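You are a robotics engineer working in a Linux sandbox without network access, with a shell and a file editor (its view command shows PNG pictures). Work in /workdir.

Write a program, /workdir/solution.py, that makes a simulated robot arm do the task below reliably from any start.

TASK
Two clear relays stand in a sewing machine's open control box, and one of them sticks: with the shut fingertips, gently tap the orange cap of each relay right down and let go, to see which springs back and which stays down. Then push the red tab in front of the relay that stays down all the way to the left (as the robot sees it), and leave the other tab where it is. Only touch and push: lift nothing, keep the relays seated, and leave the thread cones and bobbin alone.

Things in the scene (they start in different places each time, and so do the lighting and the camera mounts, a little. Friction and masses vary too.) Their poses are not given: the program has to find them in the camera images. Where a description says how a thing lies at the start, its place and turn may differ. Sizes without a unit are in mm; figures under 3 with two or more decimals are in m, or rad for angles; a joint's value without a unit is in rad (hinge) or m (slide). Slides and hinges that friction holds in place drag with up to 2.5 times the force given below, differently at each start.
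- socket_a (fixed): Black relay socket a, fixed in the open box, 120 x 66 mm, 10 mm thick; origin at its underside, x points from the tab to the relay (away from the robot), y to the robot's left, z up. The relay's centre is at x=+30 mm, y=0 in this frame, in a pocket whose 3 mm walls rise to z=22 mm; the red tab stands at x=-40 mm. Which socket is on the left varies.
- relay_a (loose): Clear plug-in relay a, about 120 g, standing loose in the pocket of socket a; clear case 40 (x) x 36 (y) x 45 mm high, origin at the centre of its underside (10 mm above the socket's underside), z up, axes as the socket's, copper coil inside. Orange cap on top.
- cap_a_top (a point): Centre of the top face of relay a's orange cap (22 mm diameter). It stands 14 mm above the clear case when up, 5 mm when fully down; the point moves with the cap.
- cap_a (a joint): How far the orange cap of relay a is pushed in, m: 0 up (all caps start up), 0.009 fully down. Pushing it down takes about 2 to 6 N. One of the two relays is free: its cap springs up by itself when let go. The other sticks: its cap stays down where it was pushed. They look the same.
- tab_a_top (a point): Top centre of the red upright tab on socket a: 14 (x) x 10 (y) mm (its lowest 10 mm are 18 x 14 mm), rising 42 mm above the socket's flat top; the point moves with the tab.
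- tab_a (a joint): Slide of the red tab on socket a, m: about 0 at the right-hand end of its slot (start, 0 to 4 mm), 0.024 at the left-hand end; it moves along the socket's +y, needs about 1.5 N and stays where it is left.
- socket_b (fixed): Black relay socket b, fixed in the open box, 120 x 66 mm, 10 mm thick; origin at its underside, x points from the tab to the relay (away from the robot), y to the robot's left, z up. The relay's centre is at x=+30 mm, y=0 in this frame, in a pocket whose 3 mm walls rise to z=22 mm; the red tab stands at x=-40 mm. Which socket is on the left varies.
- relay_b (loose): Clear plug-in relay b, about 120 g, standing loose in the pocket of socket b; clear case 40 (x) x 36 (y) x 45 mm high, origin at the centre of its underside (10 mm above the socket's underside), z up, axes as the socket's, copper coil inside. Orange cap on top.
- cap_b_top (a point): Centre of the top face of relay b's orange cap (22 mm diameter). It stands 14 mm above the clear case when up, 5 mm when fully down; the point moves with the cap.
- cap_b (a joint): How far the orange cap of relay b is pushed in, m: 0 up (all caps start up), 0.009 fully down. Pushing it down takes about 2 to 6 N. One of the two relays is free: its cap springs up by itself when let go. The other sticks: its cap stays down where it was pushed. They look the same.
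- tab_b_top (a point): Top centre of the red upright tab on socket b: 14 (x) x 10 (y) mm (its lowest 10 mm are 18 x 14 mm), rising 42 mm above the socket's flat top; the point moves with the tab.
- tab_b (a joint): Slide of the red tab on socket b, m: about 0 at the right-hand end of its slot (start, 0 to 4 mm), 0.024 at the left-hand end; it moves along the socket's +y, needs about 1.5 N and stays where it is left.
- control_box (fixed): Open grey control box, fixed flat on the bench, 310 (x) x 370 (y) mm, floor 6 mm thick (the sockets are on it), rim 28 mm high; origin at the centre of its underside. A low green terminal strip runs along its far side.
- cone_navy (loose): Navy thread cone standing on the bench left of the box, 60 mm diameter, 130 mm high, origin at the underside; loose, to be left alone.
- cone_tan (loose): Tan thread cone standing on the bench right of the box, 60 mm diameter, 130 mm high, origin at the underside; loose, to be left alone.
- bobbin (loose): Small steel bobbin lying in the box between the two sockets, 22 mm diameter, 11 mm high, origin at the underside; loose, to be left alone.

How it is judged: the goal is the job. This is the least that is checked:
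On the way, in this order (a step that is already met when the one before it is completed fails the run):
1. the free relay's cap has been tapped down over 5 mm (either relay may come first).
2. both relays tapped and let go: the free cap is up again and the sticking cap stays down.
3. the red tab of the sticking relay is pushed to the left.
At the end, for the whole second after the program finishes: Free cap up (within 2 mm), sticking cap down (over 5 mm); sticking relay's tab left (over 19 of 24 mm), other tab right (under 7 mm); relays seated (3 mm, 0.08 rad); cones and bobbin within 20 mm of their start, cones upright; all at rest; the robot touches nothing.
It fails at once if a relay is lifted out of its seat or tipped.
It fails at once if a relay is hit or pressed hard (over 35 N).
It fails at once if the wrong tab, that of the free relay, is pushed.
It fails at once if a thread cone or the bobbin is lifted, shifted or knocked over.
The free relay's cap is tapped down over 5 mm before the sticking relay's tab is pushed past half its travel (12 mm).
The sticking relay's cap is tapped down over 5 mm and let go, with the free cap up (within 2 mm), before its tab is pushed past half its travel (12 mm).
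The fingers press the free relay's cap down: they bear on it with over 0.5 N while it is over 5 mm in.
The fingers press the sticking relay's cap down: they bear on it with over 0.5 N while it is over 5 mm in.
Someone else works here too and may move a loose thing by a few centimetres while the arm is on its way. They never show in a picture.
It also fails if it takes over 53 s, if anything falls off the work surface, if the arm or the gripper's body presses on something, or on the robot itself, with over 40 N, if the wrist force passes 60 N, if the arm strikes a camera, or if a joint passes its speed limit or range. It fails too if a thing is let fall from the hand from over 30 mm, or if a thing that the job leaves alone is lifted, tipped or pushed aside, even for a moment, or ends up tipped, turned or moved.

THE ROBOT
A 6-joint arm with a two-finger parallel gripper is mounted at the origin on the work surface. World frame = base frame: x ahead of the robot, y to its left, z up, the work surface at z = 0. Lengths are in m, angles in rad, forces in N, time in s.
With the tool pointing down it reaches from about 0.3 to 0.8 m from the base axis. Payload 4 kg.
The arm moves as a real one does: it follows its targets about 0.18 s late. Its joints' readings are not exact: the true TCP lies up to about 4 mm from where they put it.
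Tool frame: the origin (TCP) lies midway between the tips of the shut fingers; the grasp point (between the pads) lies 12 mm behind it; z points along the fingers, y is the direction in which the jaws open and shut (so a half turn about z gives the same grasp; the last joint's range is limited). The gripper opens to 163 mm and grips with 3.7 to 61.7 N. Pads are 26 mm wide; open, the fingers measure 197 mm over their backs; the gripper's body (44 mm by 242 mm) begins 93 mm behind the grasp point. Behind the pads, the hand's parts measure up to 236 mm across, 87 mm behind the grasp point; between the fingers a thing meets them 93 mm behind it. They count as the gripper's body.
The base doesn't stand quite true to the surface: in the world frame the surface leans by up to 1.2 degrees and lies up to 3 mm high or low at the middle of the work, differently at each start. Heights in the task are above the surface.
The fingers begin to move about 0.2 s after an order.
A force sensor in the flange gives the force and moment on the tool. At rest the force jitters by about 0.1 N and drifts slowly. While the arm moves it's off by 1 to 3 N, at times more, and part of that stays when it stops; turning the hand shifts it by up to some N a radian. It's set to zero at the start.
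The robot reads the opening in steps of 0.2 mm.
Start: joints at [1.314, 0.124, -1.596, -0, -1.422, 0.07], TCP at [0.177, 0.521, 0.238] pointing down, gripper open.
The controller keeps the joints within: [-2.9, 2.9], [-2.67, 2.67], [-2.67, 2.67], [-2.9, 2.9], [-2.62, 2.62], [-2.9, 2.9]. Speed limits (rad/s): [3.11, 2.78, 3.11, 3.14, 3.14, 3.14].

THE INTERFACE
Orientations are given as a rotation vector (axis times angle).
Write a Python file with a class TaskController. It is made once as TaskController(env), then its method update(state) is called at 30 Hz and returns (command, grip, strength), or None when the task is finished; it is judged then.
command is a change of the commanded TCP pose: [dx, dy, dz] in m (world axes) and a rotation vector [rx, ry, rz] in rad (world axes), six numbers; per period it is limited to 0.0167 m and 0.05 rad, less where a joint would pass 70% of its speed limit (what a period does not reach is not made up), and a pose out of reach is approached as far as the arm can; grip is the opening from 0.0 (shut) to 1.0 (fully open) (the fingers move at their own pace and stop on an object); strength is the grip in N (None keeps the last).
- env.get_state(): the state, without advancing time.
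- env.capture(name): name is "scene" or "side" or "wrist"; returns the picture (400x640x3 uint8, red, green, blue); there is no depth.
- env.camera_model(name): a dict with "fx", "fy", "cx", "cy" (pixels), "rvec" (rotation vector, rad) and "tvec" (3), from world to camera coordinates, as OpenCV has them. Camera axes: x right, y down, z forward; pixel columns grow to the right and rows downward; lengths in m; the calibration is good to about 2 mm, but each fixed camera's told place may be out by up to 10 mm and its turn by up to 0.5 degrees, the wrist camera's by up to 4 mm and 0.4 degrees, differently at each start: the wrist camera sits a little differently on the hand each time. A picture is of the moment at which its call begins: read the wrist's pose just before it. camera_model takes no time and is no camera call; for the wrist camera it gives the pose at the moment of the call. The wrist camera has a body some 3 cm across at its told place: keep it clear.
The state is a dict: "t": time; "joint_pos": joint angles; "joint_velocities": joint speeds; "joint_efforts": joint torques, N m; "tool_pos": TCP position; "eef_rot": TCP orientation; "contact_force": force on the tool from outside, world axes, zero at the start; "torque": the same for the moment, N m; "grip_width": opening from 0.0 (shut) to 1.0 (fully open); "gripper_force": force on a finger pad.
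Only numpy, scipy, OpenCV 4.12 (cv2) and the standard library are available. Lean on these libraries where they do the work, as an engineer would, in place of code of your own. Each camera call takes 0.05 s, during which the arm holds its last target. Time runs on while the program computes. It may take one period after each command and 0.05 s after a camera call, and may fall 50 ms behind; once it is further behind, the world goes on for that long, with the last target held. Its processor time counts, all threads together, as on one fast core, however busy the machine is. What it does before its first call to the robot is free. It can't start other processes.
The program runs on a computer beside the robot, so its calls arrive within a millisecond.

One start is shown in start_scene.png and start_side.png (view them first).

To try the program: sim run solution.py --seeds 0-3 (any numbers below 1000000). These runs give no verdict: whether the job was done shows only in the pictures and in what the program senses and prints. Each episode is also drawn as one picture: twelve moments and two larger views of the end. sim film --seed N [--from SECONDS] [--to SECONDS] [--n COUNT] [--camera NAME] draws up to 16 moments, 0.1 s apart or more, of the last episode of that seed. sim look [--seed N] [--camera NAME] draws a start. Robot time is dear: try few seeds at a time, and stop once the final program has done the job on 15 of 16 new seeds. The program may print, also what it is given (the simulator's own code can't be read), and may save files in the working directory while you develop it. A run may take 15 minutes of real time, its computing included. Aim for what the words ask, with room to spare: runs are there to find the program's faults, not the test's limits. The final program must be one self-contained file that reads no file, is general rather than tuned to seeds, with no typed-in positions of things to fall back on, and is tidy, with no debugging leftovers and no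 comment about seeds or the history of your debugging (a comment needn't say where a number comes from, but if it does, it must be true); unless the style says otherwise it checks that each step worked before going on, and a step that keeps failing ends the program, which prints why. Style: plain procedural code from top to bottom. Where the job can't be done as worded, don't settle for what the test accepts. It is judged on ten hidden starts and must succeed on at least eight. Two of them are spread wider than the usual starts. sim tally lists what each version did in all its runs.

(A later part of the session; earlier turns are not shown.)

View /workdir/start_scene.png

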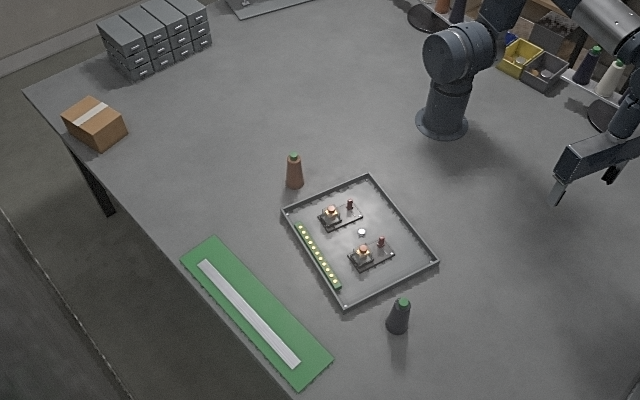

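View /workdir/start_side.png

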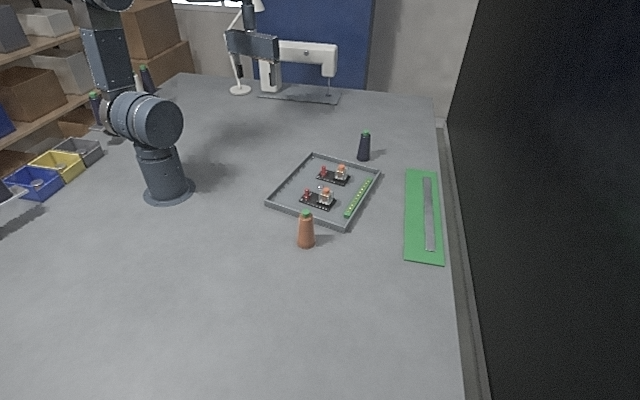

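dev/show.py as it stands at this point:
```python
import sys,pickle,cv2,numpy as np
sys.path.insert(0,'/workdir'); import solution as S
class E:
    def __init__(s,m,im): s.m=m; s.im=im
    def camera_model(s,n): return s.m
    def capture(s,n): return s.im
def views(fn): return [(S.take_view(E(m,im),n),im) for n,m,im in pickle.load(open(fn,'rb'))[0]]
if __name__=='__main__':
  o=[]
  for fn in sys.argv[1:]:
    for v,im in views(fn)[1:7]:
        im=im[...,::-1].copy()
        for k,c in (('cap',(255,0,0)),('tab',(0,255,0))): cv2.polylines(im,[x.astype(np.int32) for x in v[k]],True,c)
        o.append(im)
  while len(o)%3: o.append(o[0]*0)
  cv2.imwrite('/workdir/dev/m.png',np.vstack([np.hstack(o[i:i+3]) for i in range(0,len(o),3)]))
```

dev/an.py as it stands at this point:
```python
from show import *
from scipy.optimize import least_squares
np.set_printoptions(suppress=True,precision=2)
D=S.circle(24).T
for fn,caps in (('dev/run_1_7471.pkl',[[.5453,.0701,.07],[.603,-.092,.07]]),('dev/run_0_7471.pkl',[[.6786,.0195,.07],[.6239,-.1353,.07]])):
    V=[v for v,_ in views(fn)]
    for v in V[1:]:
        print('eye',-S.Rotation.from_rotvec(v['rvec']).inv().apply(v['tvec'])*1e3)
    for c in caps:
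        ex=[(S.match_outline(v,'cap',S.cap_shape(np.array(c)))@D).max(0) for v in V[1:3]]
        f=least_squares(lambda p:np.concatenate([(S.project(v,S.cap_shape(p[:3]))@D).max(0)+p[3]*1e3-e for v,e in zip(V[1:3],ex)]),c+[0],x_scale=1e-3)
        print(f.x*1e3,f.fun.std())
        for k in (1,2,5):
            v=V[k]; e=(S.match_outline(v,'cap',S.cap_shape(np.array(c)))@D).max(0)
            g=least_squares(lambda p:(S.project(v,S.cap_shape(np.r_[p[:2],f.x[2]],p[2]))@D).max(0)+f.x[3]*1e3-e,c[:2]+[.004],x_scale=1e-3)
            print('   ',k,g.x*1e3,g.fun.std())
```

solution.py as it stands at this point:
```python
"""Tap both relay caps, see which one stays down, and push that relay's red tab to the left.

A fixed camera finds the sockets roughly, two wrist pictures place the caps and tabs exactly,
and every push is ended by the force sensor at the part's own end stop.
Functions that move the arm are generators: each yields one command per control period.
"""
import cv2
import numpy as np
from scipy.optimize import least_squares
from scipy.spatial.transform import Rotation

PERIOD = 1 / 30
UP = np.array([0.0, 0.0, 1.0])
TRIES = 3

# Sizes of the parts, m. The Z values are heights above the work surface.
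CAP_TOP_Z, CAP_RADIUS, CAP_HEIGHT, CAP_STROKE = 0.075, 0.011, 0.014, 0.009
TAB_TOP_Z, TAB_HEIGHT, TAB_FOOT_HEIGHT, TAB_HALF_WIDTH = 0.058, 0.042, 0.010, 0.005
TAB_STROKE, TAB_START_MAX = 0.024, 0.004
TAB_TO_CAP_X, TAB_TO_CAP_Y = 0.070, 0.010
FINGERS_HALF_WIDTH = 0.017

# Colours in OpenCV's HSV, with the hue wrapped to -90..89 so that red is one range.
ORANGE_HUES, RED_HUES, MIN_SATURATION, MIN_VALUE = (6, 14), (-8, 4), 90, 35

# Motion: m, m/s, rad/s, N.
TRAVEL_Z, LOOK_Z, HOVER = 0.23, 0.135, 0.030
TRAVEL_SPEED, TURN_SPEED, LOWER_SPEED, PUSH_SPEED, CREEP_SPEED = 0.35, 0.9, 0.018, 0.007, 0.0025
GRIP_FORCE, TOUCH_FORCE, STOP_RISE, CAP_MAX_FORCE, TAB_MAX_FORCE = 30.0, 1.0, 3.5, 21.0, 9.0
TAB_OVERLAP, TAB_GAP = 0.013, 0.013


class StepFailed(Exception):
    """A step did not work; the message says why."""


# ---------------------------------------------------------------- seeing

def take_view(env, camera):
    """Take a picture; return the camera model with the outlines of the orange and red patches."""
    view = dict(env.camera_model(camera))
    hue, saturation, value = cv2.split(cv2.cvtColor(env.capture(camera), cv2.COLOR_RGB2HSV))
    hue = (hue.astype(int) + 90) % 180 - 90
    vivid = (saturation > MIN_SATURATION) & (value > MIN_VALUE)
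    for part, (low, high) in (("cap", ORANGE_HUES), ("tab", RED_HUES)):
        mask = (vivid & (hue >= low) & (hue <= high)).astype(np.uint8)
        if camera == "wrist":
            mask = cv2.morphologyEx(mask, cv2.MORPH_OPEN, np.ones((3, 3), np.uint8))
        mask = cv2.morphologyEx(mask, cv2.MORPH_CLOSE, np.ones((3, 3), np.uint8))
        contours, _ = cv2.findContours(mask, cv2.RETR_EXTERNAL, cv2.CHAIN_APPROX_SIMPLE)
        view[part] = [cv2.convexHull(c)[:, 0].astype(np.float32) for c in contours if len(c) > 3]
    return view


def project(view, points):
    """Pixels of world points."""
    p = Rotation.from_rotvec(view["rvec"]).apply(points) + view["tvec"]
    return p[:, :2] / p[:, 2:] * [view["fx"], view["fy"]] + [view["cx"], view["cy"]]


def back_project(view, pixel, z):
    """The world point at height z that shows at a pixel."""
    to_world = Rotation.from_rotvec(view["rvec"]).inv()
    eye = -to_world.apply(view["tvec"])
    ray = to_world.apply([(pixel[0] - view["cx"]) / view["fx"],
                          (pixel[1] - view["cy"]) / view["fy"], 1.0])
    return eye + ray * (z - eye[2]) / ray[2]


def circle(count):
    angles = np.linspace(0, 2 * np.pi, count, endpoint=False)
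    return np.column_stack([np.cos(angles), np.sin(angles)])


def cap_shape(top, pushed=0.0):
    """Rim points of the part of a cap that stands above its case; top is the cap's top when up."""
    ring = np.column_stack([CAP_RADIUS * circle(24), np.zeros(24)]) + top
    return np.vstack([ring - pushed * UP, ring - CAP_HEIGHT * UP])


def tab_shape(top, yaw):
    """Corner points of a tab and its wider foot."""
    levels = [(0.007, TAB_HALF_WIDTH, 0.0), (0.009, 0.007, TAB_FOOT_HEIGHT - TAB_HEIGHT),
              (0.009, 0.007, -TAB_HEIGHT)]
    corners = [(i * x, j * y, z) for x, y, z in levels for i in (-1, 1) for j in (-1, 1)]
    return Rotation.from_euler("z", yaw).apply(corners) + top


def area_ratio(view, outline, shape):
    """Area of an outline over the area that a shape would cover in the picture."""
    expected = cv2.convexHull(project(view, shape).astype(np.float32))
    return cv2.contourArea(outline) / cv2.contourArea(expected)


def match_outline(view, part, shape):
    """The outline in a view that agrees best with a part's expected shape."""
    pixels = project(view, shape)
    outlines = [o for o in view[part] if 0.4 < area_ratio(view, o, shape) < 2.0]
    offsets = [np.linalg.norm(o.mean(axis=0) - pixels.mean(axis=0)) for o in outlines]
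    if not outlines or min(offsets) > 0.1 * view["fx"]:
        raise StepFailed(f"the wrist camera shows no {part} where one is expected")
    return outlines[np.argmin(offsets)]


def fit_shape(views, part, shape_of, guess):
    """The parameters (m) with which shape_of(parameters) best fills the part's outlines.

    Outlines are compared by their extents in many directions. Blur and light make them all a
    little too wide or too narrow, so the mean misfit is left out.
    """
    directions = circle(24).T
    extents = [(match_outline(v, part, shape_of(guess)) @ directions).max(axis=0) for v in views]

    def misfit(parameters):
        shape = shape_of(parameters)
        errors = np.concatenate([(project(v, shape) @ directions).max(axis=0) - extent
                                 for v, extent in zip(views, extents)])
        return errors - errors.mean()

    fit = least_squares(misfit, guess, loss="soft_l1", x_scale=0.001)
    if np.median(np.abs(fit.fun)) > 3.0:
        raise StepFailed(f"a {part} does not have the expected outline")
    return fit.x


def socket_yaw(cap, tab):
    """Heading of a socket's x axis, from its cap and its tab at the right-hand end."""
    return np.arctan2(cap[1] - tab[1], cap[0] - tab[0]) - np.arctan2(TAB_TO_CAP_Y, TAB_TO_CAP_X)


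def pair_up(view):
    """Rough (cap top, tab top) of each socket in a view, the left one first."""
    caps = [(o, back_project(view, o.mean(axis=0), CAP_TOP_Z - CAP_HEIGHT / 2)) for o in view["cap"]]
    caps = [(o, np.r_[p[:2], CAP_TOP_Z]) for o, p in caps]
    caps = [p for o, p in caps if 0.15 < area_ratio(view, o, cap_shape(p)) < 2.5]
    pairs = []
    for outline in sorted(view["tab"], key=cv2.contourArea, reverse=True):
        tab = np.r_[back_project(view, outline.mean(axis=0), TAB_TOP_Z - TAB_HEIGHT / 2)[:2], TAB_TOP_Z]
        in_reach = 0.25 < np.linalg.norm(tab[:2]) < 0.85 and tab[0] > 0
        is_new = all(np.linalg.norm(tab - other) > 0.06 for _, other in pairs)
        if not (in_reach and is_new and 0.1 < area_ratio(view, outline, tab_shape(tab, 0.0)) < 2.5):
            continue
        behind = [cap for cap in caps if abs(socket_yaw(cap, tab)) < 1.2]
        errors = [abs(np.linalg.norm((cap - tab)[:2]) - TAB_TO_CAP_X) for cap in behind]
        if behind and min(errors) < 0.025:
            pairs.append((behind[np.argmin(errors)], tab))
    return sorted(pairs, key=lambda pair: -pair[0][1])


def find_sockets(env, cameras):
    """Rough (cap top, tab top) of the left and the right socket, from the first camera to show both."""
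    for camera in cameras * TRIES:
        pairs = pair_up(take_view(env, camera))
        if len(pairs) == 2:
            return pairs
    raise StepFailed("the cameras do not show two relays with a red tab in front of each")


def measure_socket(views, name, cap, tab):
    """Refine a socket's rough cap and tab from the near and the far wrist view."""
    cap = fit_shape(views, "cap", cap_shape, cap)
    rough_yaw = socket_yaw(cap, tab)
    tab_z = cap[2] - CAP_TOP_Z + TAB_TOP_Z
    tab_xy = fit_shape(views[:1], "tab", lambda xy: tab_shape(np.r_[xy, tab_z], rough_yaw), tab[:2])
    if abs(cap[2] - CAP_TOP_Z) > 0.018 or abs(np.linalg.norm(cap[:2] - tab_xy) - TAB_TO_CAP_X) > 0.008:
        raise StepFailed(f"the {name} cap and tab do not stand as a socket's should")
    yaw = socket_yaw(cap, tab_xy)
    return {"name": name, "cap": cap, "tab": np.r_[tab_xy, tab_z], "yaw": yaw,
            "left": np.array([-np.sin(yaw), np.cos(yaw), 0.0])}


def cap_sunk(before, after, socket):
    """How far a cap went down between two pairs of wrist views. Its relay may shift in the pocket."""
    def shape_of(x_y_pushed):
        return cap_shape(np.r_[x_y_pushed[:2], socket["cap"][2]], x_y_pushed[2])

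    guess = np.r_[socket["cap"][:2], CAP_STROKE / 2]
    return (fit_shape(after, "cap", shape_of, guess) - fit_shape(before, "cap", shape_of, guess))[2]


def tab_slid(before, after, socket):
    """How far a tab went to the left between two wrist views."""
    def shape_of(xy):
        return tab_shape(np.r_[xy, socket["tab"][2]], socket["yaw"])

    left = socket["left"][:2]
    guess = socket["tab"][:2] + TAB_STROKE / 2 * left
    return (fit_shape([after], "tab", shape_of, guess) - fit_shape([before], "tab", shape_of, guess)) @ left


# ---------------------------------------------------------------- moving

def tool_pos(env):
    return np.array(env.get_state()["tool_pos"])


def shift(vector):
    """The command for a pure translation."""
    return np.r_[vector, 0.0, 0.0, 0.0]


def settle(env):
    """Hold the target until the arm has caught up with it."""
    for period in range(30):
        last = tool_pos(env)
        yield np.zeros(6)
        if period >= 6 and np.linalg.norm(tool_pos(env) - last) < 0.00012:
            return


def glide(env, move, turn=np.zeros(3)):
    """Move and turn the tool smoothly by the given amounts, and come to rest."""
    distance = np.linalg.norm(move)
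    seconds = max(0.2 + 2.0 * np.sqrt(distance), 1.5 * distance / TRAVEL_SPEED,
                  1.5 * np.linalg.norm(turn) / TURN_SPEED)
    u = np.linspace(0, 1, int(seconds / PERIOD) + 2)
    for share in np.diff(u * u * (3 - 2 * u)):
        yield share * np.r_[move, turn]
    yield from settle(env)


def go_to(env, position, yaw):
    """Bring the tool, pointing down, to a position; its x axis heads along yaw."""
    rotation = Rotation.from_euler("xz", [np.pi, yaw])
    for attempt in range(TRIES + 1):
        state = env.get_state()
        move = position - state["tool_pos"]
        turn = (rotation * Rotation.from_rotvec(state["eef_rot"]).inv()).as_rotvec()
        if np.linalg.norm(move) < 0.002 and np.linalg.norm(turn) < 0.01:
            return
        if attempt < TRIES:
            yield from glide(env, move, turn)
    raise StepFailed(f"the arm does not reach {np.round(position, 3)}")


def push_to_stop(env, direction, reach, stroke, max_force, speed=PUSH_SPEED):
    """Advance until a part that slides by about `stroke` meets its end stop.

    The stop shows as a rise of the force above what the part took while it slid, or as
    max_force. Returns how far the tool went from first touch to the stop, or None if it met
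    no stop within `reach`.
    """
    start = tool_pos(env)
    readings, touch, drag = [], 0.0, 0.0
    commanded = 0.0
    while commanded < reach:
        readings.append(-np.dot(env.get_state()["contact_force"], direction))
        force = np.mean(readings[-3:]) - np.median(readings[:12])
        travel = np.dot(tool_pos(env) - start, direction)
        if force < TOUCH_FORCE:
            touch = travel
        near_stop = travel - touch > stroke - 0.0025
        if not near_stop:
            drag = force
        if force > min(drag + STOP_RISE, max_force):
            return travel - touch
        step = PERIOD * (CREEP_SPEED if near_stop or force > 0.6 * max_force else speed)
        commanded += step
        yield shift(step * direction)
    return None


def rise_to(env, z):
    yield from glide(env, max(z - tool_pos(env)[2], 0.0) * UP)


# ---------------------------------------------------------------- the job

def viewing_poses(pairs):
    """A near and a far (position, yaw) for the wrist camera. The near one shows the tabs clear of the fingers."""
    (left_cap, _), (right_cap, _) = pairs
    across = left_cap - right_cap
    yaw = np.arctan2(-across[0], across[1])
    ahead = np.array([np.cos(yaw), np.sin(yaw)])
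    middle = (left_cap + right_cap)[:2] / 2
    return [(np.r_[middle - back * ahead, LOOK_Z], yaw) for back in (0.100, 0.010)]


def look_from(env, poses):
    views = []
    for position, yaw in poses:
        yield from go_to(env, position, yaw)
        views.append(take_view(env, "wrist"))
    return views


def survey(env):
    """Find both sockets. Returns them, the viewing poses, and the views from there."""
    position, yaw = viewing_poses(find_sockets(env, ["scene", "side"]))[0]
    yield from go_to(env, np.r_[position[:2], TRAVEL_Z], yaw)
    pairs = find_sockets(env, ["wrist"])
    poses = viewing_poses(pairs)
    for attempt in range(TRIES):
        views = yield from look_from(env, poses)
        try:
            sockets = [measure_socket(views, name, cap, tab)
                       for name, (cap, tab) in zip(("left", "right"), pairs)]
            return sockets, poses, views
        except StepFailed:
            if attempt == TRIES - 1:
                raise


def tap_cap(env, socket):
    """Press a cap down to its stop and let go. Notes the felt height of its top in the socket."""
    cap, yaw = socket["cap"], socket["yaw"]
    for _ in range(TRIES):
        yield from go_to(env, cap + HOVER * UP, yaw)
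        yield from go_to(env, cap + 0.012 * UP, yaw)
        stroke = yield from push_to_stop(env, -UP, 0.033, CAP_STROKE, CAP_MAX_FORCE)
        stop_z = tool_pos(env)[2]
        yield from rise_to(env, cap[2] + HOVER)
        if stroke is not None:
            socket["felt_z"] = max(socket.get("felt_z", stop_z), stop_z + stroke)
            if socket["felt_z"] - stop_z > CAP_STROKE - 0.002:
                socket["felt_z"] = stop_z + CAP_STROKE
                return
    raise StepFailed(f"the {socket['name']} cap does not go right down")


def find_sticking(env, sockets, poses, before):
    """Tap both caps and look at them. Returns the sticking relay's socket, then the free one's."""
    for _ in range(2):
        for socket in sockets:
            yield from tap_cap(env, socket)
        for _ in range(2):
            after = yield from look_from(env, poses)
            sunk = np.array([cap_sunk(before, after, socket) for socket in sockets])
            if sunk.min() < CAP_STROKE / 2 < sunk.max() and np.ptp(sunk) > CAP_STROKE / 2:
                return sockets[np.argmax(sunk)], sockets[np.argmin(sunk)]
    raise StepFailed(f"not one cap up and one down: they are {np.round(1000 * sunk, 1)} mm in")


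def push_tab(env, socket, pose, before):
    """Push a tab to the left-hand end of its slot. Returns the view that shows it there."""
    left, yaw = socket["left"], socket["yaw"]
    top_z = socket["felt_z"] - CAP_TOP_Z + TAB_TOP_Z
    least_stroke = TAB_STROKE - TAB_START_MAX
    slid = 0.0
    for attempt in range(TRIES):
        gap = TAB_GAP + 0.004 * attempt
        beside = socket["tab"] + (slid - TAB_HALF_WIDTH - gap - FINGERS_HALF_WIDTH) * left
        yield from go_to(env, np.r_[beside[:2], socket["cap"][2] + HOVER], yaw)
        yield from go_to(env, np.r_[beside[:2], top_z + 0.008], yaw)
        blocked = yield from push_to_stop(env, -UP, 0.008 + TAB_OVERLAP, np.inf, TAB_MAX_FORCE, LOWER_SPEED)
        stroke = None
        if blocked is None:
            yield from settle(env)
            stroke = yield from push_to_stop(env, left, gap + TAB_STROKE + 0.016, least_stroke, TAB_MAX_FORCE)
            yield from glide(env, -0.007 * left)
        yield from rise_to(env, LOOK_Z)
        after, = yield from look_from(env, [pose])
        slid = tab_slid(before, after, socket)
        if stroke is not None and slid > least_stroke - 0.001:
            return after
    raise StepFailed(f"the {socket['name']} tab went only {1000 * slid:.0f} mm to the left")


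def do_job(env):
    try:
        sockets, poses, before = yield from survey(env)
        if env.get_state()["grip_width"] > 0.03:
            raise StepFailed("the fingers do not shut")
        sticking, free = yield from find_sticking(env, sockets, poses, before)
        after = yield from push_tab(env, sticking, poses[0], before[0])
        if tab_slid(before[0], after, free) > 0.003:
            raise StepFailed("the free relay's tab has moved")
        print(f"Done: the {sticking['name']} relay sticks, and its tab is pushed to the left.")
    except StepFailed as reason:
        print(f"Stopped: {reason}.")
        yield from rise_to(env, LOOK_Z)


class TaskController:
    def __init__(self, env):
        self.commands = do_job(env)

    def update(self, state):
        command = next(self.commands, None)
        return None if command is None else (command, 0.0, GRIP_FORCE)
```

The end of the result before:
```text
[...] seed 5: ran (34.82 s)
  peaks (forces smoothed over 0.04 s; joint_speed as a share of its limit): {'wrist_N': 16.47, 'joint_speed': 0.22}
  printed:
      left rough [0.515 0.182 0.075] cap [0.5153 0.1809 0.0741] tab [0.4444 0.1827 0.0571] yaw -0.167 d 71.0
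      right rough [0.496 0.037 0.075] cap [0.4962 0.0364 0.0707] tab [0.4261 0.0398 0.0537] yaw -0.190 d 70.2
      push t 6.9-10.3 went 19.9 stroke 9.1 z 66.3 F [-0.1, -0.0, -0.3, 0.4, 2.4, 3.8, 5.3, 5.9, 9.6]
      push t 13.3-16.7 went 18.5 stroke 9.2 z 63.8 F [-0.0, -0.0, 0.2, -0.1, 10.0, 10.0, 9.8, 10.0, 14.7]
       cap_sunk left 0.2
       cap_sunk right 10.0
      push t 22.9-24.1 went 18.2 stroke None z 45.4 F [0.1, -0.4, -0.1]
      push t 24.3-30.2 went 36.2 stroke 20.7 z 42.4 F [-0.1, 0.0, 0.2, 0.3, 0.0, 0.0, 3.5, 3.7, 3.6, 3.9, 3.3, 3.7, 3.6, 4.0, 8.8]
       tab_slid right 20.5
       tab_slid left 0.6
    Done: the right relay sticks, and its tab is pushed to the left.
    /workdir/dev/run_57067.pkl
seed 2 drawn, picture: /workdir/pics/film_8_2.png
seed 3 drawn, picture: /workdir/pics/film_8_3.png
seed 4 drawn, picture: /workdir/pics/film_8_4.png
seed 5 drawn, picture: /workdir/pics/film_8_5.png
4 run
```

```bash
cd /workdir; python3 dev/show.py dev/run_88153.pkl dev/run_78446.pkl
```

View /workdir/dev/m.png

View /workdir/pics/film_8_3.png

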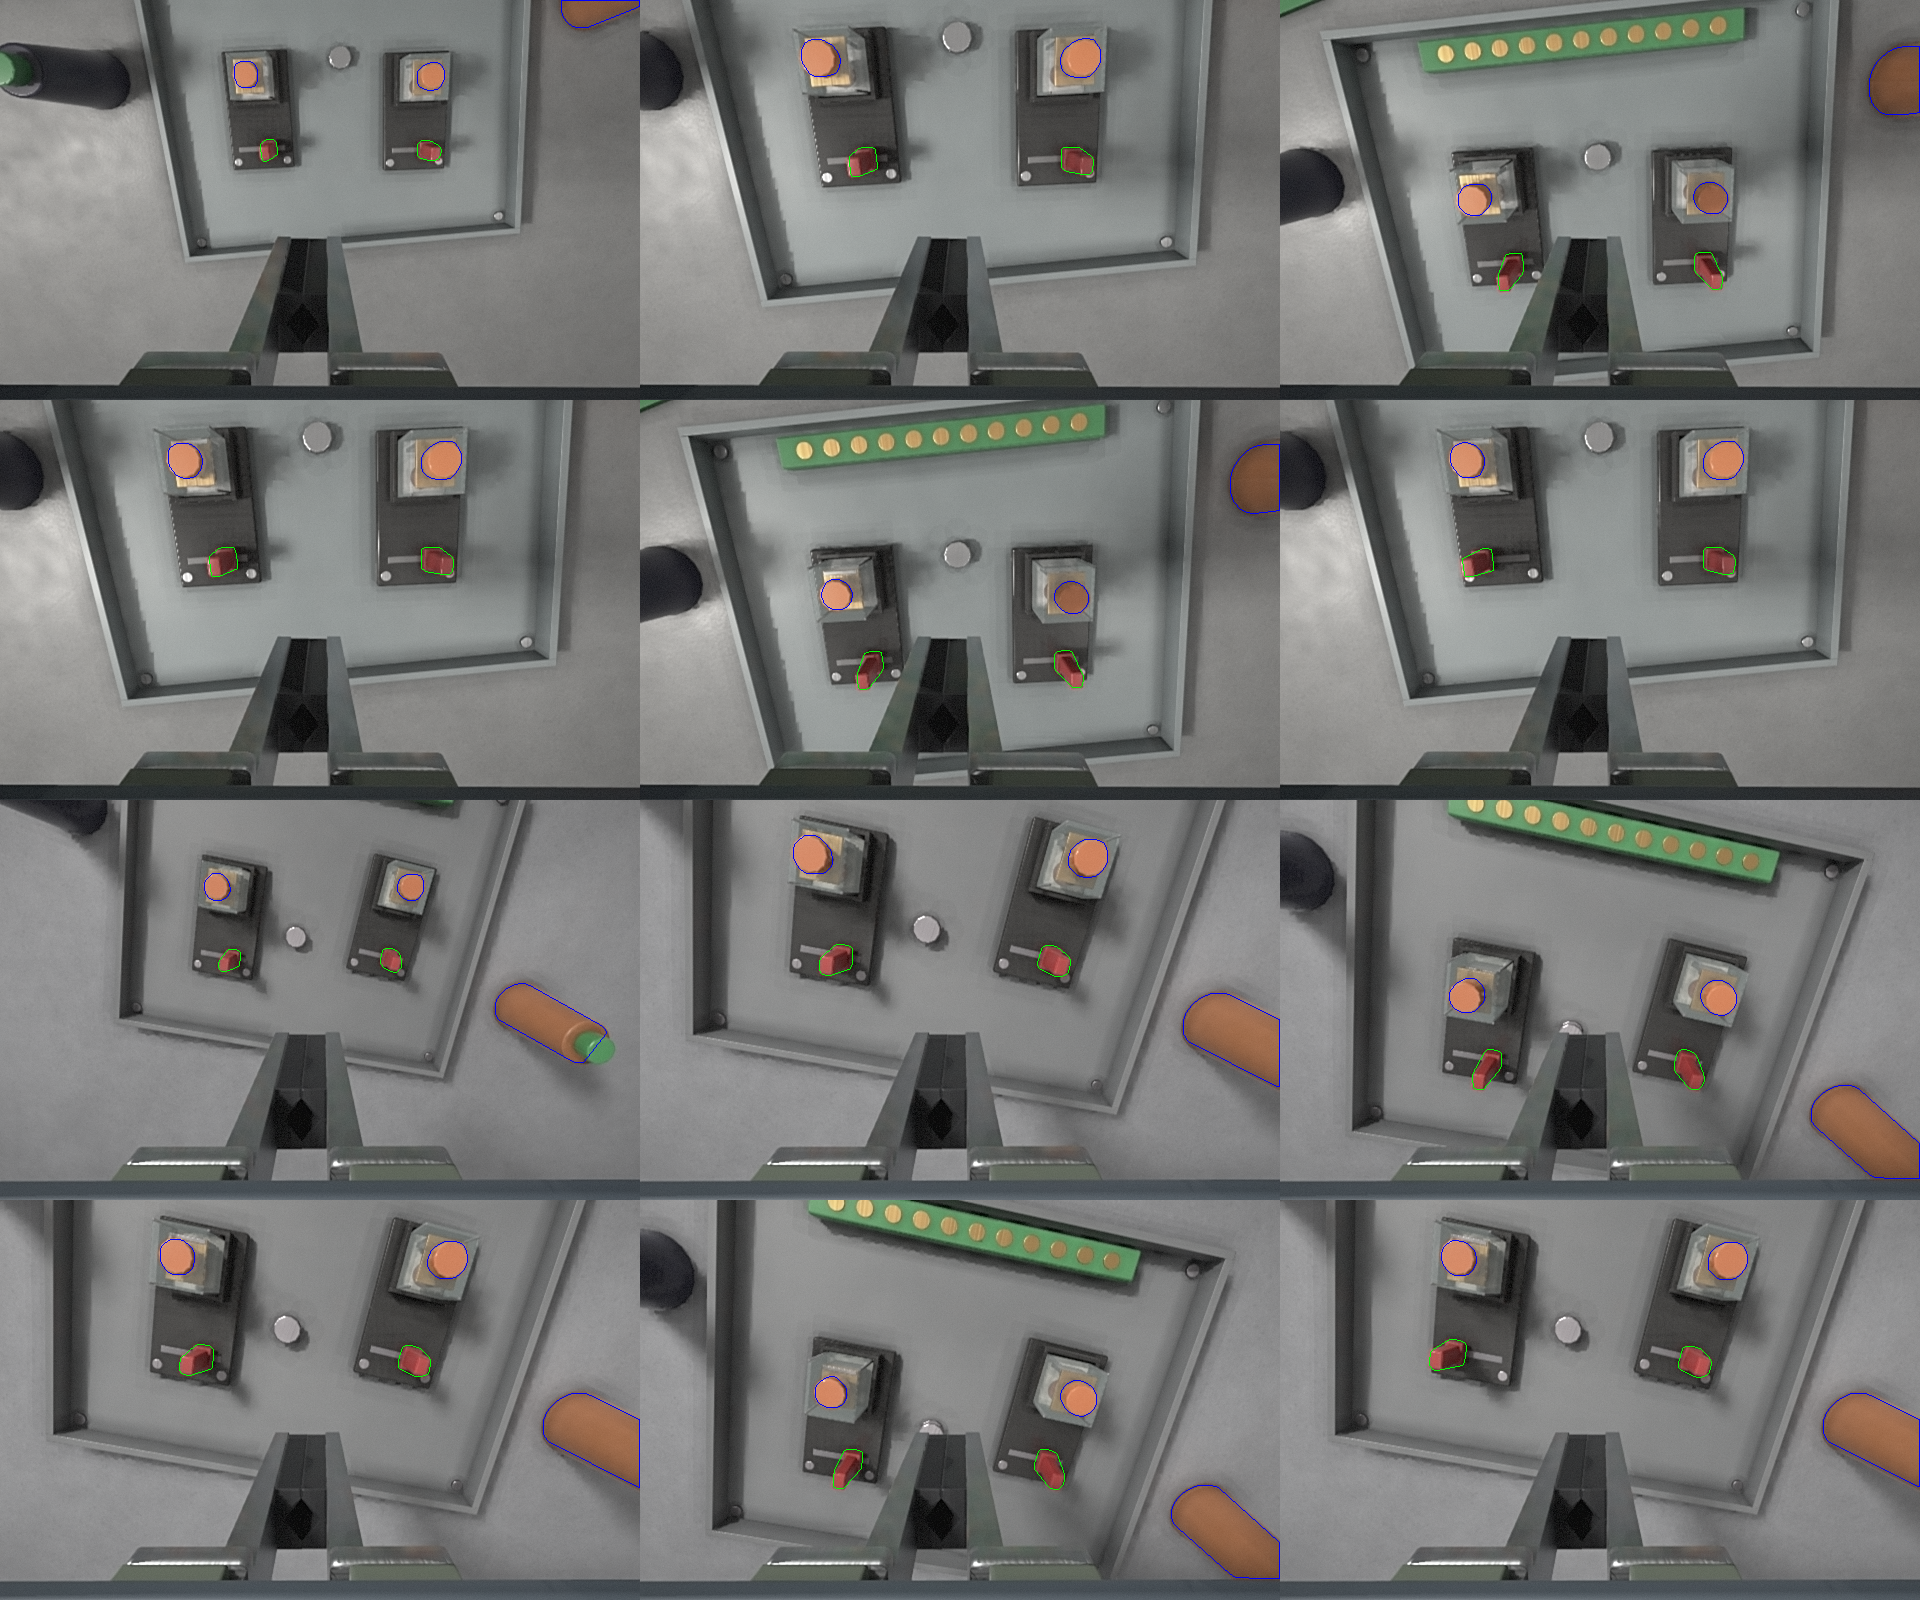

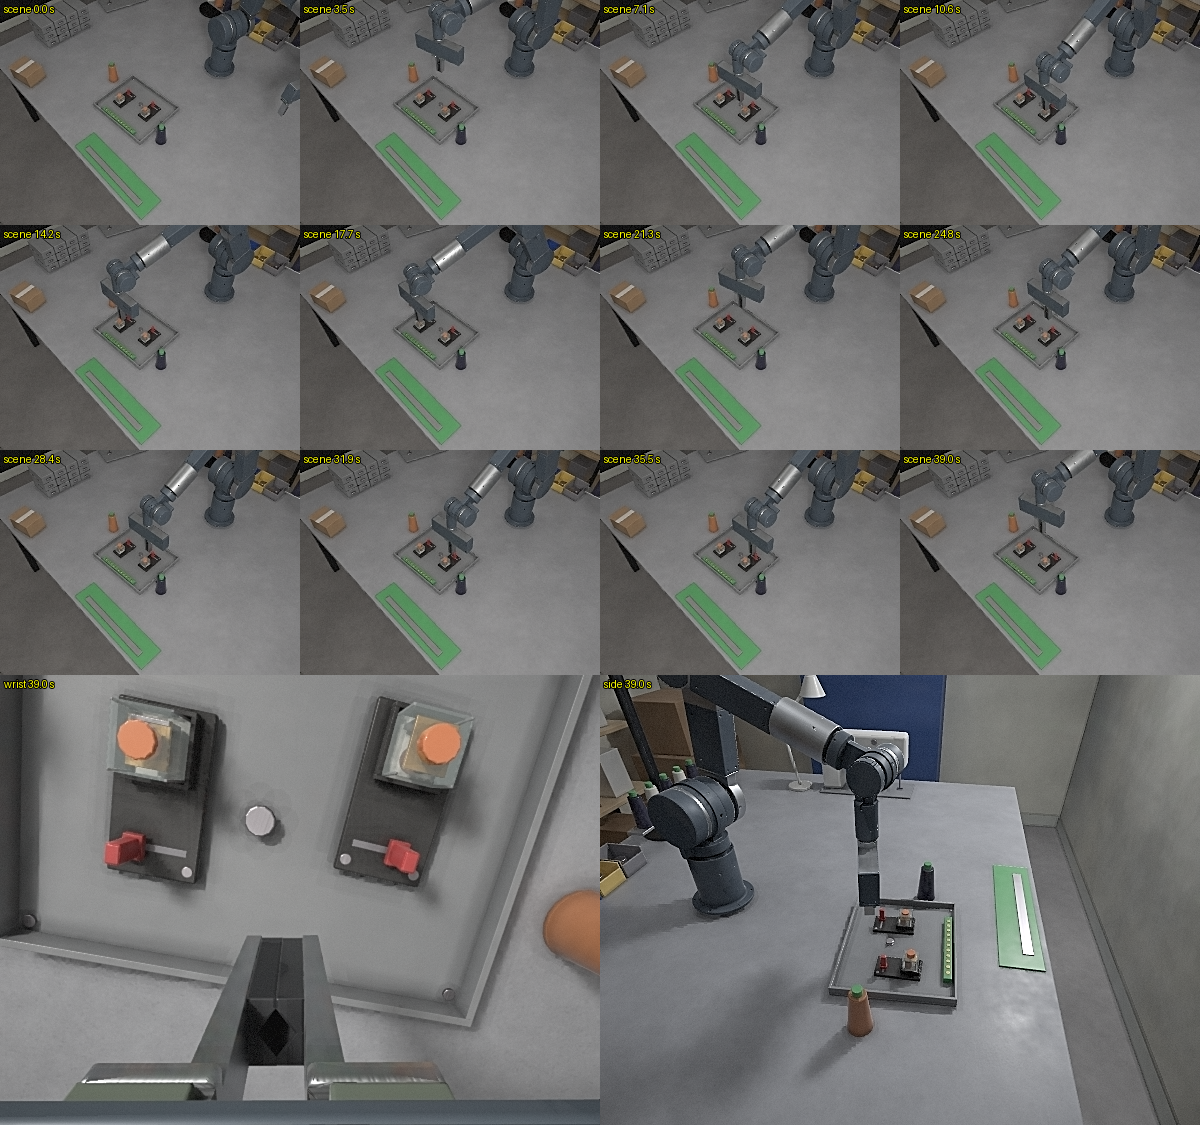

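```bash
cd /workdir; cat > dev/an.py <<'E'
from show import *
import glob
np.set_printoptions(suppress=True,precision=1)
def tint(im,g,sat):
    f=im.astype(float); m=f.mean(2,keepdims=True); return np.clip((m+(f-m)*sat)*g,0,255).astype(np.uint8)
for fn in sorted(glob.glob('dev/run_*.pkl')):
  ims=pickle.load(open(fn,'rb'))[0]
  print(fn)
  for g,sat in [(1,1),(.55,1),(1.35,1),(1,.85),(1,1.2),(np.array([1.06,1,.9]),1),(np.array([.93,1,1.07]),1)]:
    V=[S.take_view(E(m,tint(im,g,sat)),n) for n,m,im in ims]
    try:
        P=S.pair_up(V[1]); out=[len(S.pair_up(V[0])),len(P)]
        for c,t in P:
            k=S.measure_socket(V[2:4],'x',c,t)
            sh=lambda p:S.cap_shape(np.r_[p[:2],k['cap'][2]],p[2])
            gs=np.r_[k['cap'][:2],.0045]
            out+=[np.array([k['cap'][2]]+[S.fit_shape(v,'cap',sh,gs)[2] for v in (V[2:4],V[4:6])]+[S.tab_slid(V[2],V[-1],k)])*1e3]
        print('  ',g,sat,*out)
    except S.StepFailed as e: print('  ',g,sat,out,e)
E
python3 dev/an.py
```

```text
dev/run_57067.pkl
   1 1 2 2 [74.1  2.   2.1  0.6] [70.7  1.2 11.2 20.5]
   0.55 1 2 2 [74.2  2.   2.2  0.5] [70.6  1.1 11.1 20.7]
   1.35 1 2 2 [73.8  4.2  3.8  0.4] [70.6  1.2 11.2 20.5]
   1 0.85 2 2 [73.1  2.7  2.   0.6] [70.1  1.5 11.1 20.1]
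   1 1.2 2 2 [74.3  1.6  1.8  0.4] [70.6  1.2 11.3 20.5]
   [1.1 1.  0.9] 1 2 2 [74.7  1.2  1.2  0.8] [71.3  0.9 11.4 20.4]
   [0.9 1.  1.1] 1 2 2 [73.3  3.3  3.4  0.6] [70.   1.4 11.3 20.3]
dev/run_78446.pkl
   1 1 2 2 [71.6  2.3 11.5 22.4] [70.   1.5  1.1 -0.1]
   0.55 1 2 2 [71.5  2.3 11.4 22.8] [70.1  1.5  1.4  0.1]
   1.35 1 2 2 [71.6  2.5 12.5 22.4] [70.   1.4  1.1 -0.1]
   1 0.85 2 2 [72.2  1.9 12.  22.3] [70.2  1.3  1.7 -0.1]
   1 1.2 2 2 [71.3  2.  11.3 22.5] [70.   1.1  0.7  0. ]
   [1.1 1.  0.9] 1 2 2 [72.5  1.4 10.8 22.5] [71.2  1.4  1.4 -0.2]
   [0.9 1.  1.1] 1 2 2 [71.7  1.6 11.9 22.6] [70.1  1.5  1.7 -0. ]
dev/run_82708.pkl
   1 1 2 2 [70.9  2.2 11.4 21. ] [70.6  2.2  2.5 -0.1]
   0.55 1 1 2 [71.   2.2 11.4 21. ] [70.8  2.2  2.2 -0.1]
   1.35 1 2 2 [71.   2.3 11.3 21. ] [70.5  2.3  2.6 -0. ]
   1 0.85 2 2 [71.2  2.  11.4 21.3] [70.9  1.9  2.2  0. ]
   1 1.2 2 2 [71.   1.9 11.2 21.2] [71.2  1.9  2.3  0. ]
   [1.1 1.  0.9] 1 2 2 [72.1  1.9 11.  21.4] [72.   1.5  1.6 -0. ]
   [0.9 1.  1.1] 1 1 2 [70.8  2.2 11.7 21.4] [71.6  2.   2.7  0. ]
dev/run_88153.pkl
   1 1 2 2 [72.3  1.9 15.5 20.4] [68.7  1.2  1.7 -0.4]
   0.55 1 2 2 [72.4  2.  13.2 21.1] [68.8  1.1  1.8 -0.4]
   1.35 1 [2, 2] the wrist camera shows no cap where one is expected
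   1 0.85 2 2 [71.5  2.8 14.7 19.9] [68.3  1.2  1.2 -0.7]
   1 1.2 2 2 [72.6  1.7 12.8 20. ] [68.6  0.9  1.2 -0.3]
   [1.1 1.  0.9] 1 2 2 [73.   0.8 10.7 19.8] [69.4  0.9  1.4 -0.4]
   [0.9 1.  1.1] 1 2 2 [72.3  3.7 15.3 19.4] [68.6  2.1  2.1 -0.2]
```

```bash
cd /workdir; cat > dev/st.py <<'E'
from show import *
import glob
for fn in sorted(glob.glob('dev/run_*.pkl')):
  ims=pickle.load(open(fn,'rb'))[0]; V=views(fn); P=S.pair_up(V[1][0]); print(fn)
  for part in ('cap','tab'):
    o=[]
    for k,(v,im) in enumerate(V[:4]):
      h=cv2.cvtColor(im,cv2.COLOR_RGB2HSV).astype(int); h[...,0]=(h[...,0]+90)%180-90
      for c,t in P:
        sh=S.cap_shape(c) if part=='cap' else S.tab_shape(t,0)
        try: ol=S.match_outline(v,part,sh)
        except S.StepFailed: o.append('none'); continue
        m=cv2.fillPoly(np.zeros((400,640),np.uint8),[ol.astype(np.int32)],1)>0
        o.append('%d/%d/%d a%.2f'%(*np.median(h[m],0),S.area_ratio(v,ol,sh)))
    print('  ',part,' | '.join(o))
E
python3 dev/st.py
```

```text
dev/run_57067.pkl
   cap 9/116/177 a0.67 | 10/111/168 a0.65 | 9/135/205 a0.87 | 9/135/172 a0.93 | 9/135/216 a0.84 | 9/140/165 a0.86 | 9/122/222 a0.74 | 9/136/184 a0.83
   tab 0/115/99 a0.86 | 0/124/101 a0.81 | 1/123/102 a0.71 | 1/121/138 a1.03 | 1/123/94 a0.73 | 1/132/89 a0.84 | 1/126/90 a0.72 | 1/135/129 a0.88
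dev/run_78446.pkl
   cap 11/108/147 a0.95 | 11/110/162 a0.77 | 10/129/204 a0.88 | 10/132/194 a0.92 | 10/128/213 a0.83 | 10/137/205 a0.87 | 10/133/209 a0.84 | 10/139/211 a0.90
   tab 1/123/105 a1.05 | 1/126/100 a1.06 | 1/120/124 a0.82 | 0/123/141 a1.02 | 1/128/116 a0.83 | 0/131/149 a0.99 | 0/133/126 a0.84 | 0/139/132 a0.91
dev/run_82708.pkl
   cap 9/107/162 a0.46 | 9/103/151 a0.45 | 9/131/174 a0.91 | 8/121/186 a0.90 | 9/133/181 a0.88 | 8/126/196 a0.88 | 9/135/186 a0.82 | 9/127/196 a0.82
   tab none | none | 0/121/119 a0.89 | 0/115/111 a0.61 | 0/127/122 a0.87 | 0/113/96 a0.71 | 0/121/106 a0.71 | 0/102/77 a0.58
dev/run_88153.pkl
   cap 11/111/177 a0.72 | 11/111/171 a0.81 | 10/129/206 a0.84 | 11/132/198 a0.95 | 10/125/215 a0.82 | 11/137/208 a0.92 | 10/118/220 a0.78 | 10/131/146 a0.80
   tab 1/121/120 a0.62 | 1/115/103 a0.70 | 1/115/109 a0.83 | 1/119/137 a0.83 | 1/121/88 a0.83 | 1/123/121 a0.80 | 1/126/93 a0.73 | 1/128/129 a0.88
```

```bash
cd /workdir; sed -i 's/(-8, 4), 90, 35/(-8, 4), 76, 30/' solution.py; python3 dev/an.py; python3 dev/st.py
```

```text
dev/run_57067.pkl
   1 1 2 2 [74.6  1.6  1.9  0.2] [70.7  1.1 11.2 20.3]
   0.55 1 2 2 [74.2  1.3  1.5  0.2] [70.7  1.1 15.2 20.7]
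   1.35 1 2 2 [75.1  1.6  2.5 -0. ] [70.7  1.1 11.2 20.4]
   1 0.85 2 2 [73.9  2.1  1.4  0.7] [70.8  1.2 11.6 20.3]
   1 1.2 2 2 [74.4  1.1  1.   0.1] [70.3  0.6 11.6 20.4]
   [1.1 1.  0.9] 1 2 2 [74.9  0.8  0.9  0.8] [71.4  0.8 11.3 20.4]
   [0.9 1.  1.1] 1 2 2 [74.   2.4  2.1  0.5] [70.5  1.3 11.3 20.3]
dev/run_78446.pkl
   1 1 2 2 [71.7  1.9 11.5 22.4] [70.4  1.3  1.3 -0.1]
   0.55 1 2 2 [71.8  1.8 11.3 22.6] [70.4  1.2  1.6  0.1]
   1.35 1 2 2 [71.3  1.7 11.7 22.4] [70.4  1.2  1.1  0. ]
   1 0.85 2 2 [71.8  2.1 11.8 22.6] [70.2  1.4  1.3  0.1]
   1 1.2 2 2 [71.8  1.6 11.3 22.3] [70.5  1.   1.2  0.1]
   [1.1 1.  0.9] 1 2 2 [72.7  1.  10.1 22.5] [71.3  1.2  1.2 -0.2]
   [0.9 1.  1.1] 1 2 2 [72.   1.9 11.4 22.2] [70.3  1.6  1.8  0.1]
dev/run_82708.pkl
   1 1 2 2 [71.1  2.  10.9 21.2] [71.2  1.8  2.1  0.1]
   0.55 1 2 2 [71.1  1.9 10.9 21.2] [71.2  1.6  1.6 -0.1]
   1.35 1 2 2 [71.   2.  10.5 21.1] [71.1  1.8  1.9  0. ]
   1 0.85 2 2 [70.9  2.2 11.4 21.1] [70.9  2.2  2.3 -0.1]
   1 1.2 2 2 [71.2  1.5 10.5 21. ] [71.6  1.7  2.   0. ]
   [1.1 1.  0.9] 1 2 2 [72.5  1.7 11.1 21.4] [72.2  1.3  1.2 -0. ]
   [0.9 1.  1.1] 1 2 2 [71.1  1.8 11.6 21.1] [70.9  2.1  2.4 -0.1]
dev/run_88153.pkl
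   1 1 2 2 [72.7  1.5 13.  20. ] [68.8  0.9  1.5 -0.4]
   0.55 1 2 2 [72.8  1.6 12.5 20.6] [68.6  0.9  1.5 -0.3]
   1.35 1 [2, 2] the wrist camera shows no cap where one is expected
   1 0.85 2 2 [72.4  1.9 12.8 20.5] [68.8  1.3  1.6 -0.3]
   1 1.2 2 2 [73.   1.3 12.2 19.8] [68.5  0.8  0.9 -0.1]
   [1.1 1.  0.9] 1 2 2 [73.1  0.5  9.9 19.8] [69.5  0.8  1.2 -0.4]
   [0.9 1.  1.1] 1 2 2 [72.2  2.6 15.3 20.4] [68.9  1.2  1.3 -0.3]
dev/run_57067.pkl
   cap 9/107/168 a0.88 | 10/102/171 a0.98 | 9/134/204 a0.93 | 9/134/171 a0.98 | 9/135/216 a0.88 | 9/139/165 a0.90 | 9/121/222 a0.79 | 9/135/181 a0.90
   tab 0/114/102 a0.94 | 0/117/103 a0.92 | 1/118/102 a0.88 | 1/119/134 a1.09 | 1/119/101 a0.84 | 1/129/88 a0.93 | 1/124/91 a0.78 | 1/133/125 a0.97
dev/run_78446.pkl
   cap 11/101/138 a1.20 | 11/103/148 a1.12 | 10/128/204 a0.93 | 10/131/193 a0.96 | 10/128/213 a0.86 | 10/136/205 a0.90 | 10/132/208 a0.88 | 10/138/210 a0.93
   tab 1/120/106 a1.25 | 1/120/100 a1.15 | 1/116/113 a0.97 | 1/121/139 a1.14 | 1/125/105 a0.93 | 0/129/147 a1.06 | 0/130/121 a0.95 | 0/136/130 a0.96
dev/run_82708.pkl
   cap 9/101/152 a0.63 | 9/101/152 a0.59 | 9/129/173 a0.98 | 8/121/186 a0.95 | 9/133/181 a0.91 | 8/126/196 a0.91 | 9/134/185 a0.87 | 9/127/196 a0.87
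   tab none | none | 0/118/115 a1.02 | 0/109/104 a0.84 | 0/125/119 a0.97 | 0/109/96 a0.84 | 0/119/101 a0.76 | 0/98/78 a0.77
dev/run_88153.pkl
   cap 12/99/177 a1.18 | 12/100/162 a1.13 | 10/128/205 a0.92 | 11/131/197 a0.98 | 10/125/214 a0.86 | 11/137/208 a0.94 | 11/118/220 a0.84 | 10/131/145 a0.84
   tab 1/110/113 a0.82 | 1/106/103 a0.94 | 1/111/104 a1.07 | 1/116/134 a0.94 | 1/118/88 a0.93 | 1/120/118 a0.92 | 1/121/93 a0.84 | 1/125/124 a0.99
```

```bash
cd /workdir; python3 - <<'E'
s=open('solution.py').read()
def rep(a,b,new):
    global s
    i=s.index(a); j=s.index(b,i); s=s[:i]+new+s[j:]
def sub(a,b):
    global s
    assert s.count(a)==1,a; s=s.replace(a,b)
rep("def tap_cap","def find_sticking",'''def tap_cap(env, socket):
    """Press a cap down to its stop and let go. Notes the heights of first touch and stop in the socket."""
    cap, yaw = socket["cap"], socket["yaw"]
    for _ in range(TRIES):
        yield from go_to(env, cap + HOVER * UP, yaw)
        yield from go_to(env, cap + 0.012 * UP, yaw)
        stroke = yield from push_to_stop(env, -UP, 0.033, CAP_STROKE, CAP_MAX_FORCE)
        socket["stop_z"] = tool_pos(env)[2]
        yield from rise_to(env, cap[2] + HOVER)
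        if stroke is not None:
            # A sticking cap starts lower on a repeated tap, so the highest touch counts.
            socket["touch_z"] = max(socket.get("touch_z", 0.0), socket["stop_z"] + stroke)
            if socket["touch_z"] - socket["stop_z"] > CAP_STROKE - 0.002:
                return
    raise StepFailed(f"the {socket['name']} cap does not go right down")


''')
sub('socket["felt_z"] - CAP_TOP_Z','socket["stop_z"] + CAP_STROKE - CAP_TOP_Z')
open('solution.py','w').write(s)
E
(cat solution.py; sed "s/%SNAP%/False/" dev/tail.py; cat <<'E'
_sv=survey
def survey(env):
    for c in ('scene','side'): print(c,[np.r_[a[:2],b[:2]].round(3).tolist() for a,b in pair_up(take_view(env.e,c))])
    return (yield from _sv(env))
E
) > dbg.py; sim run dbg.py --seeds 6-9
```

```text
seed 6: ran (38.28 s)
  peaks (forces smoothed over 0.04 s; joint_speed as a share of its limit): {'wrist_N': 10.78, 'joint_speed': 0.24}
  printed:
    scene [[0.73, 0.014, 0.661, 0.012], [0.702, -0.153, 0.634, -0.158]]
    side [[0.723, 0.028, 0.652, 0.013], [0.695, -0.146, 0.625, -0.155]]
      left rough [0.714 0.017 0.075] cap [0.7143 0.0141 0.0754] tab [0.6427 0.0095 0.0584] yaw -0.078 d 71.7
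      right rough [ 0.687 -0.151  0.075] cap [ 0.6879 -0.153   0.0741] tab [ 0.6169 -0.1619  0.0571] yaw -0.017 d 71.5
      push t 8.2-12.1 went 23.2 stroke 9.0 z 64.2 F [-0.1, -0.2, -0.4, -0.4, -0.0, 2.4, 3.6, 4.8, 5.4, 8.6]
      push t 15.2-19.2 went 22.0 stroke 9.2 z 64.1 F [-0.4, -0.5, -0.5, -0.5, 0.5, 4.5, 4.7, 4.7, 4.9, 8.9]
       cap_sunk left -0.2
       cap_sunk right 10.0
      push t 25.2-26.4 went 18.2 stroke None z 45.5 F [-0.4, -0.3, -0.7]
      push t 26.6-33.7 went 39.1 stroke 23.5 z 42.6 F [0.1, 0.4, 0.3, 0.3, 0.4, 0.7, 2.1, 2.1, 2.0, 2.3, 2.3, 2.0, 2.0, 2.0, 2.0, 1.8, 2.0, 6.4]
       tab_slid right 23.3
       tab_slid left 0.0
    Done: the right relay sticks, and its tab is pushed to the left.
    /workdir/dev/run_84748.pkl
seed 7: ran (8.52 s)
  peaks (forces smoothed over 0.04 s; joint_speed as a share of its limit): {'wrist_N': 0.89, 'joint_speed': 0.24}
  printed:
    scene [[0.673, 0.083, 0.604, 0.09], [0.67, -0.082, 0.6, -0.081]]
    side [[0.675, 0.083, 0.605, 0.085], [0.672, -0.087, 0.602, -0.089]]
    Stopped: the arm does not reach [ 0.666 -0.002  0.135].
    /workdir/dev/run_25682.pkl
seed 8: ran (37.42 s)
  peaks (forces smoothed over 0.04 s; joint_speed as a share of its limit): {'wrist_N': 13.49, 'joint_speed': 0.24}
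  printed:
    scene [[0.685, 0.072, 0.618, 0.051], [0.678, -0.088, 0.608, -0.111]]
    side [[0.671, 0.054, 0.604, 0.033], [0.662, -0.106, 0.593, -0.122]]
      left rough [0.667 0.076 0.075] cap [0.6663 0.0752 0.0725] tab [0.5986 0.0529 0.0555] yaw 0.176 d 71.2
      right rough [ 0.658 -0.087  0.075] cap [ 0.658  -0.0868  0.073 ] tab [ 0.5901 -0.1071  0.056 ] yaw 0.148 d 70.9
      push t 8.0-11.8 went 21.7 stroke 9.1 z 62.7 F [0.4, -0.1, 0.2, -0.0, 0.1, 2.5, 3.9, 4.9, 5.5, 8.6]
      push t 14.8-18.7 went 21.9 stroke 9.3 z 63.1 F [0.1, -0.0, 0.1, 0.2, 0.2, 7.8, 7.3, 7.4, 7.2, 11.7]
       cap_sunk left 0.0
       cap_sunk right 13.6
      push t 24.9-26.0 went 18.3 stroke None z 44.3 F [0.3, 0.1, 0.2]
      push t 26.3-32.7 went 35.5 stroke 22.8 z 41.3 F [0.0, 0.1, 0.2, 0.0, 0.4, 2.4, 2.7, 2.5, 2.7, 2.7, 2.6, 2.7, 2.8, 2.5, 2.9, 2.6, 7.1]
       tab_slid right 22.4
       tab_slid left -0.1
    Done: the right relay sticks, and its tab is pushed to the left.
    /workdir/dev/run_23445.pkl
seed 9: ran (37.25 s)
  peaks (forces smoothed over 0.04 s; joint_speed as a share of its limit): {'wrist_N': 15.07, 'joint_speed': 0.3}
  printed:
    scene [[0.522, -0.001, 0.462, -0.022], [0.523, -0.175, 0.454, -0.189]]
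    side []
      left rough [ 0.522 -0.012  0.075] cap [ 0.5215 -0.0142  0.0751] tab [ 0.4548 -0.0379  0.0581] yaw 0.199 d 70.8
      right rough [ 0.519 -0.188  0.075] cap [ 0.5181 -0.1887  0.075 ] tab [ 0.4493 -0.2054  0.058 ] yaw 0.096 d 70.8
      push t 7.9-11.8 went 22.9 stroke 9.0 z 63.9 F [0.2, -0.2, -0.1, 0.1, 0.5, 2.9, 3.8, 5.2, 6.0, 10.1]
      push t 14.8-18.7 went 21.8 stroke 9.3 z 65.2 F [0.1, 0.0, 0.3, 0.3, 0.1, 8.3, 8.7, 8.4, 8.7, 12.9]
       cap_sunk left -0.2
       cap_sunk right 10.0
      push t 24.8-26.0 went 18.2 stroke None z 46.7 F [-0.0, -0.0, 0.2]
      push t 26.3-32.2 went 36.7 stroke 20.3 z 43.7 F [-0.1, 0.2, 0.6, 0.2, 0.1, 0.2, 3.6, 3.3, 3.5, 3.4, 3.5, 3.3, 3.3, 3.3, 7.4]
       tab_slid right 20.2
       tab_slid left -0.2
    Done: the right relay sticks, and its tab is pushed to the left.
    /workdir/dev/run_85899.pkl
seed 6 drawn, picture: /workdir/pics/film_12_6.png
seed 7 drawn, picture: /workdir/pics/film_12_7.png
seed 8 drawn, picture: /workdir/pics/film_12_8.png
seed 9 drawn, picture: /workdir/pics/film_12_9.png
4 run
```

```bash
cd /workdir; python3 -c "
import numpy as np,pickle
from scipy.spatial.transform import Rotation as R
np.set_printoptions(suppress=True,linewidth=200)
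L=pickle.load(open('dev/run_25682.pkl','rb'))[1]
for s in L[120::3]: print('%.2f'%s['t'],(s['tool_pos']*1e3).round(2),R.from_rotvec(s['eef_rot']).as_euler('xyz').round(4),s['joint_pos'].round(3))
"; python3 - <<'E'
import sys; sys.path.insert(0,'/workdir/dev')
from show import *
V=views('/workdir/dev/run_25682.pkl'); print(S.viewing_poses(S.pair_up(V[1][0])))
E
```

```text
4.20 [575.6   -0.81 139.26] [ 3.1413  0.0038 -0.0225] [ 0.066  0.262 -1.64   0.    -1.244  0.088]
4.30 [576.01  -1.01 135.56] [ 3.1413  0.0031 -0.0227] [ 0.065  0.265 -1.643 -0.    -1.237  0.088]
4.40 [576.81  -0.95 135.31] [ 3.1416  0.0007 -0.0226] [ 0.065  0.266 -1.643  0.    -1.234  0.088]
4.50 [577.13  -0.92 135.33] [-3.1415 -0.0002 -0.0225] [ 0.065  0.266 -1.643  0.    -1.233  0.088]
4.65 [577.04  -0.94 135.11] [-3.1415 -0.0001 -0.0224] [ 0.065  0.266 -1.643  0.    -1.232  0.088]
4.75 [577.23  -1.   134.02] [ 3.1415  0.0016 -0.0222] [ 0.065  0.269 -1.642  0.    -1.232  0.087]
4.85 [583.61  -1.14 133.67] [ 3.1416  0.0006 -0.0221] [ 0.064  0.285 -1.623  0.    -1.234  0.086]
4.95 [596.02  -1.28 134.41] [-3.1415 -0.0005 -0.0221] [ 0.063  0.316 -1.584  0.    -1.241  0.085]
5.05 [610.95  -1.53 134.15] [-3.1415 -0.0005 -0.022 ] [ 0.061  0.355 -1.535  0.    -1.251  0.083]
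5.15 [626.71  -1.77 133.45] [ 3.1416  0.0006 -0.0218] [ 0.059  0.398 -1.482  0.    -1.262  0.081]
5.25 [642.08  -2.02 132.9 ] [ 3.1416  0.0009 -0.0217] [ 0.057  0.44  -1.429  0.    -1.274  0.079]
5.35 [654.73  -2.3  132.25] [ 3.1415  0.0012 -0.0216] [ 0.056  0.475 -1.384  0.    -1.284  0.077]
5.45 [662.47  -2.4  131.71] [ 3.1415  0.0018 -0.0215] [ 0.055  0.497 -1.356  0.    -1.291  0.076]
5.55 [664.53  -2.44 132.11] [ 3.1415  0.0026 -0.0214] [ 0.054  0.503 -1.346  0.    -1.295  0.076]
5.65 [664.58  -2.46 132.7 ] [ 3.1414  0.003  -0.0213] [ 0.054  0.503 -1.345  0.    -1.297  0.076]
5.75 [664.79  -2.47 133.14] [ 3.1414  0.0028 -0.0213] [ 0.054  0.503 -1.344  0.    -1.297  0.076]
5.85 [665.36  -2.43 133.94] [ 3.1415  0.0017 -0.0213] [ 0.054  0.503 -1.343  0.    -1.298  0.076]
5.95 [666.19  -2.39 135.  ] [ 3.1415  0.0002 -0.0211] [ 0.054  0.503 -1.341 -0.    -1.298  0.076]
6.05 [666.99  -2.49 136.  ] [ 3.1413 -0.0013 -0.0211] [ 0.054  0.503 -1.339 -0.    -1.299  0.076]
6.15 [667.37  -2.46 136.58] [ 3.1413 -0.002  -0.0211] [ 0.054  0.503 -1.337 -0.    -1.299  0.076]
6.25 [667.43  -2.47 136.66] [ 3.1413 -0.0021 -0.0211] [ 0.054  0.503 -1.337 -0.    -1.3    0.076]
6.35 [667.41  -2.48 136.65] [ 3.1413 -0.002  -0.0211] [ 0.054  0.503 -1.337 -0.    -1.3    0.076]
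6.45 [667.43  -2.46 136.67] [ 3.1414 -0.0021 -0.0211] [ 0.054  0.503 -1.337 -0.    -1.3    0.076]
6.55 [667.38  -2.45 136.62] [ 3.1413 -0.002  -0.0211] [ 0.054  0.503 -1.337 -0.    -1.3    0.076]
6.65 [667.44  -2.5  136.67] [ 3.1413 -0.0021 -0.0212] [ 0.054  0.503 -1.337 -0.    -1.3    0.076]
6.75 [667.42  -2.47 136.65] [ 3.1414 -0.0021 -0.0212] [ 0.054  0.503 -1.337 -0.    -1.3    0.076]
6.85 [667.08  -2.46 136.33] [ 3.1413 -0.0014 -0.0211] [ 0.054  0.503 -1.338 -0.    -1.3    0.076]
6.95 [666.47  -2.54 135.72] [ 3.1412 -0.0001 -0.0211] [ 0.054  0.503 -1.339 -0.    -1.3    0.076]
7.05 [666.16  -2.54 135.37] [ 3.1411  0.0006 -0.0212] [ 0.054  0.503 -1.34  -0.    -1.3    0.076]
7.15 [666.1   -2.56 135.29] [ 3.1411  0.0007 -0.0211] [ 0.054  0.503 -1.34  -0.    -1.3    0.076]
[(array([ 5.76264043e-01, -4.33996631e-04,  1.35000000e-01]), np.float64(-0.021279975625817682)), (array([ 0.66624367, -0.00234905,  0.135     ]), np.float64(-0.021279975625817682))]
```

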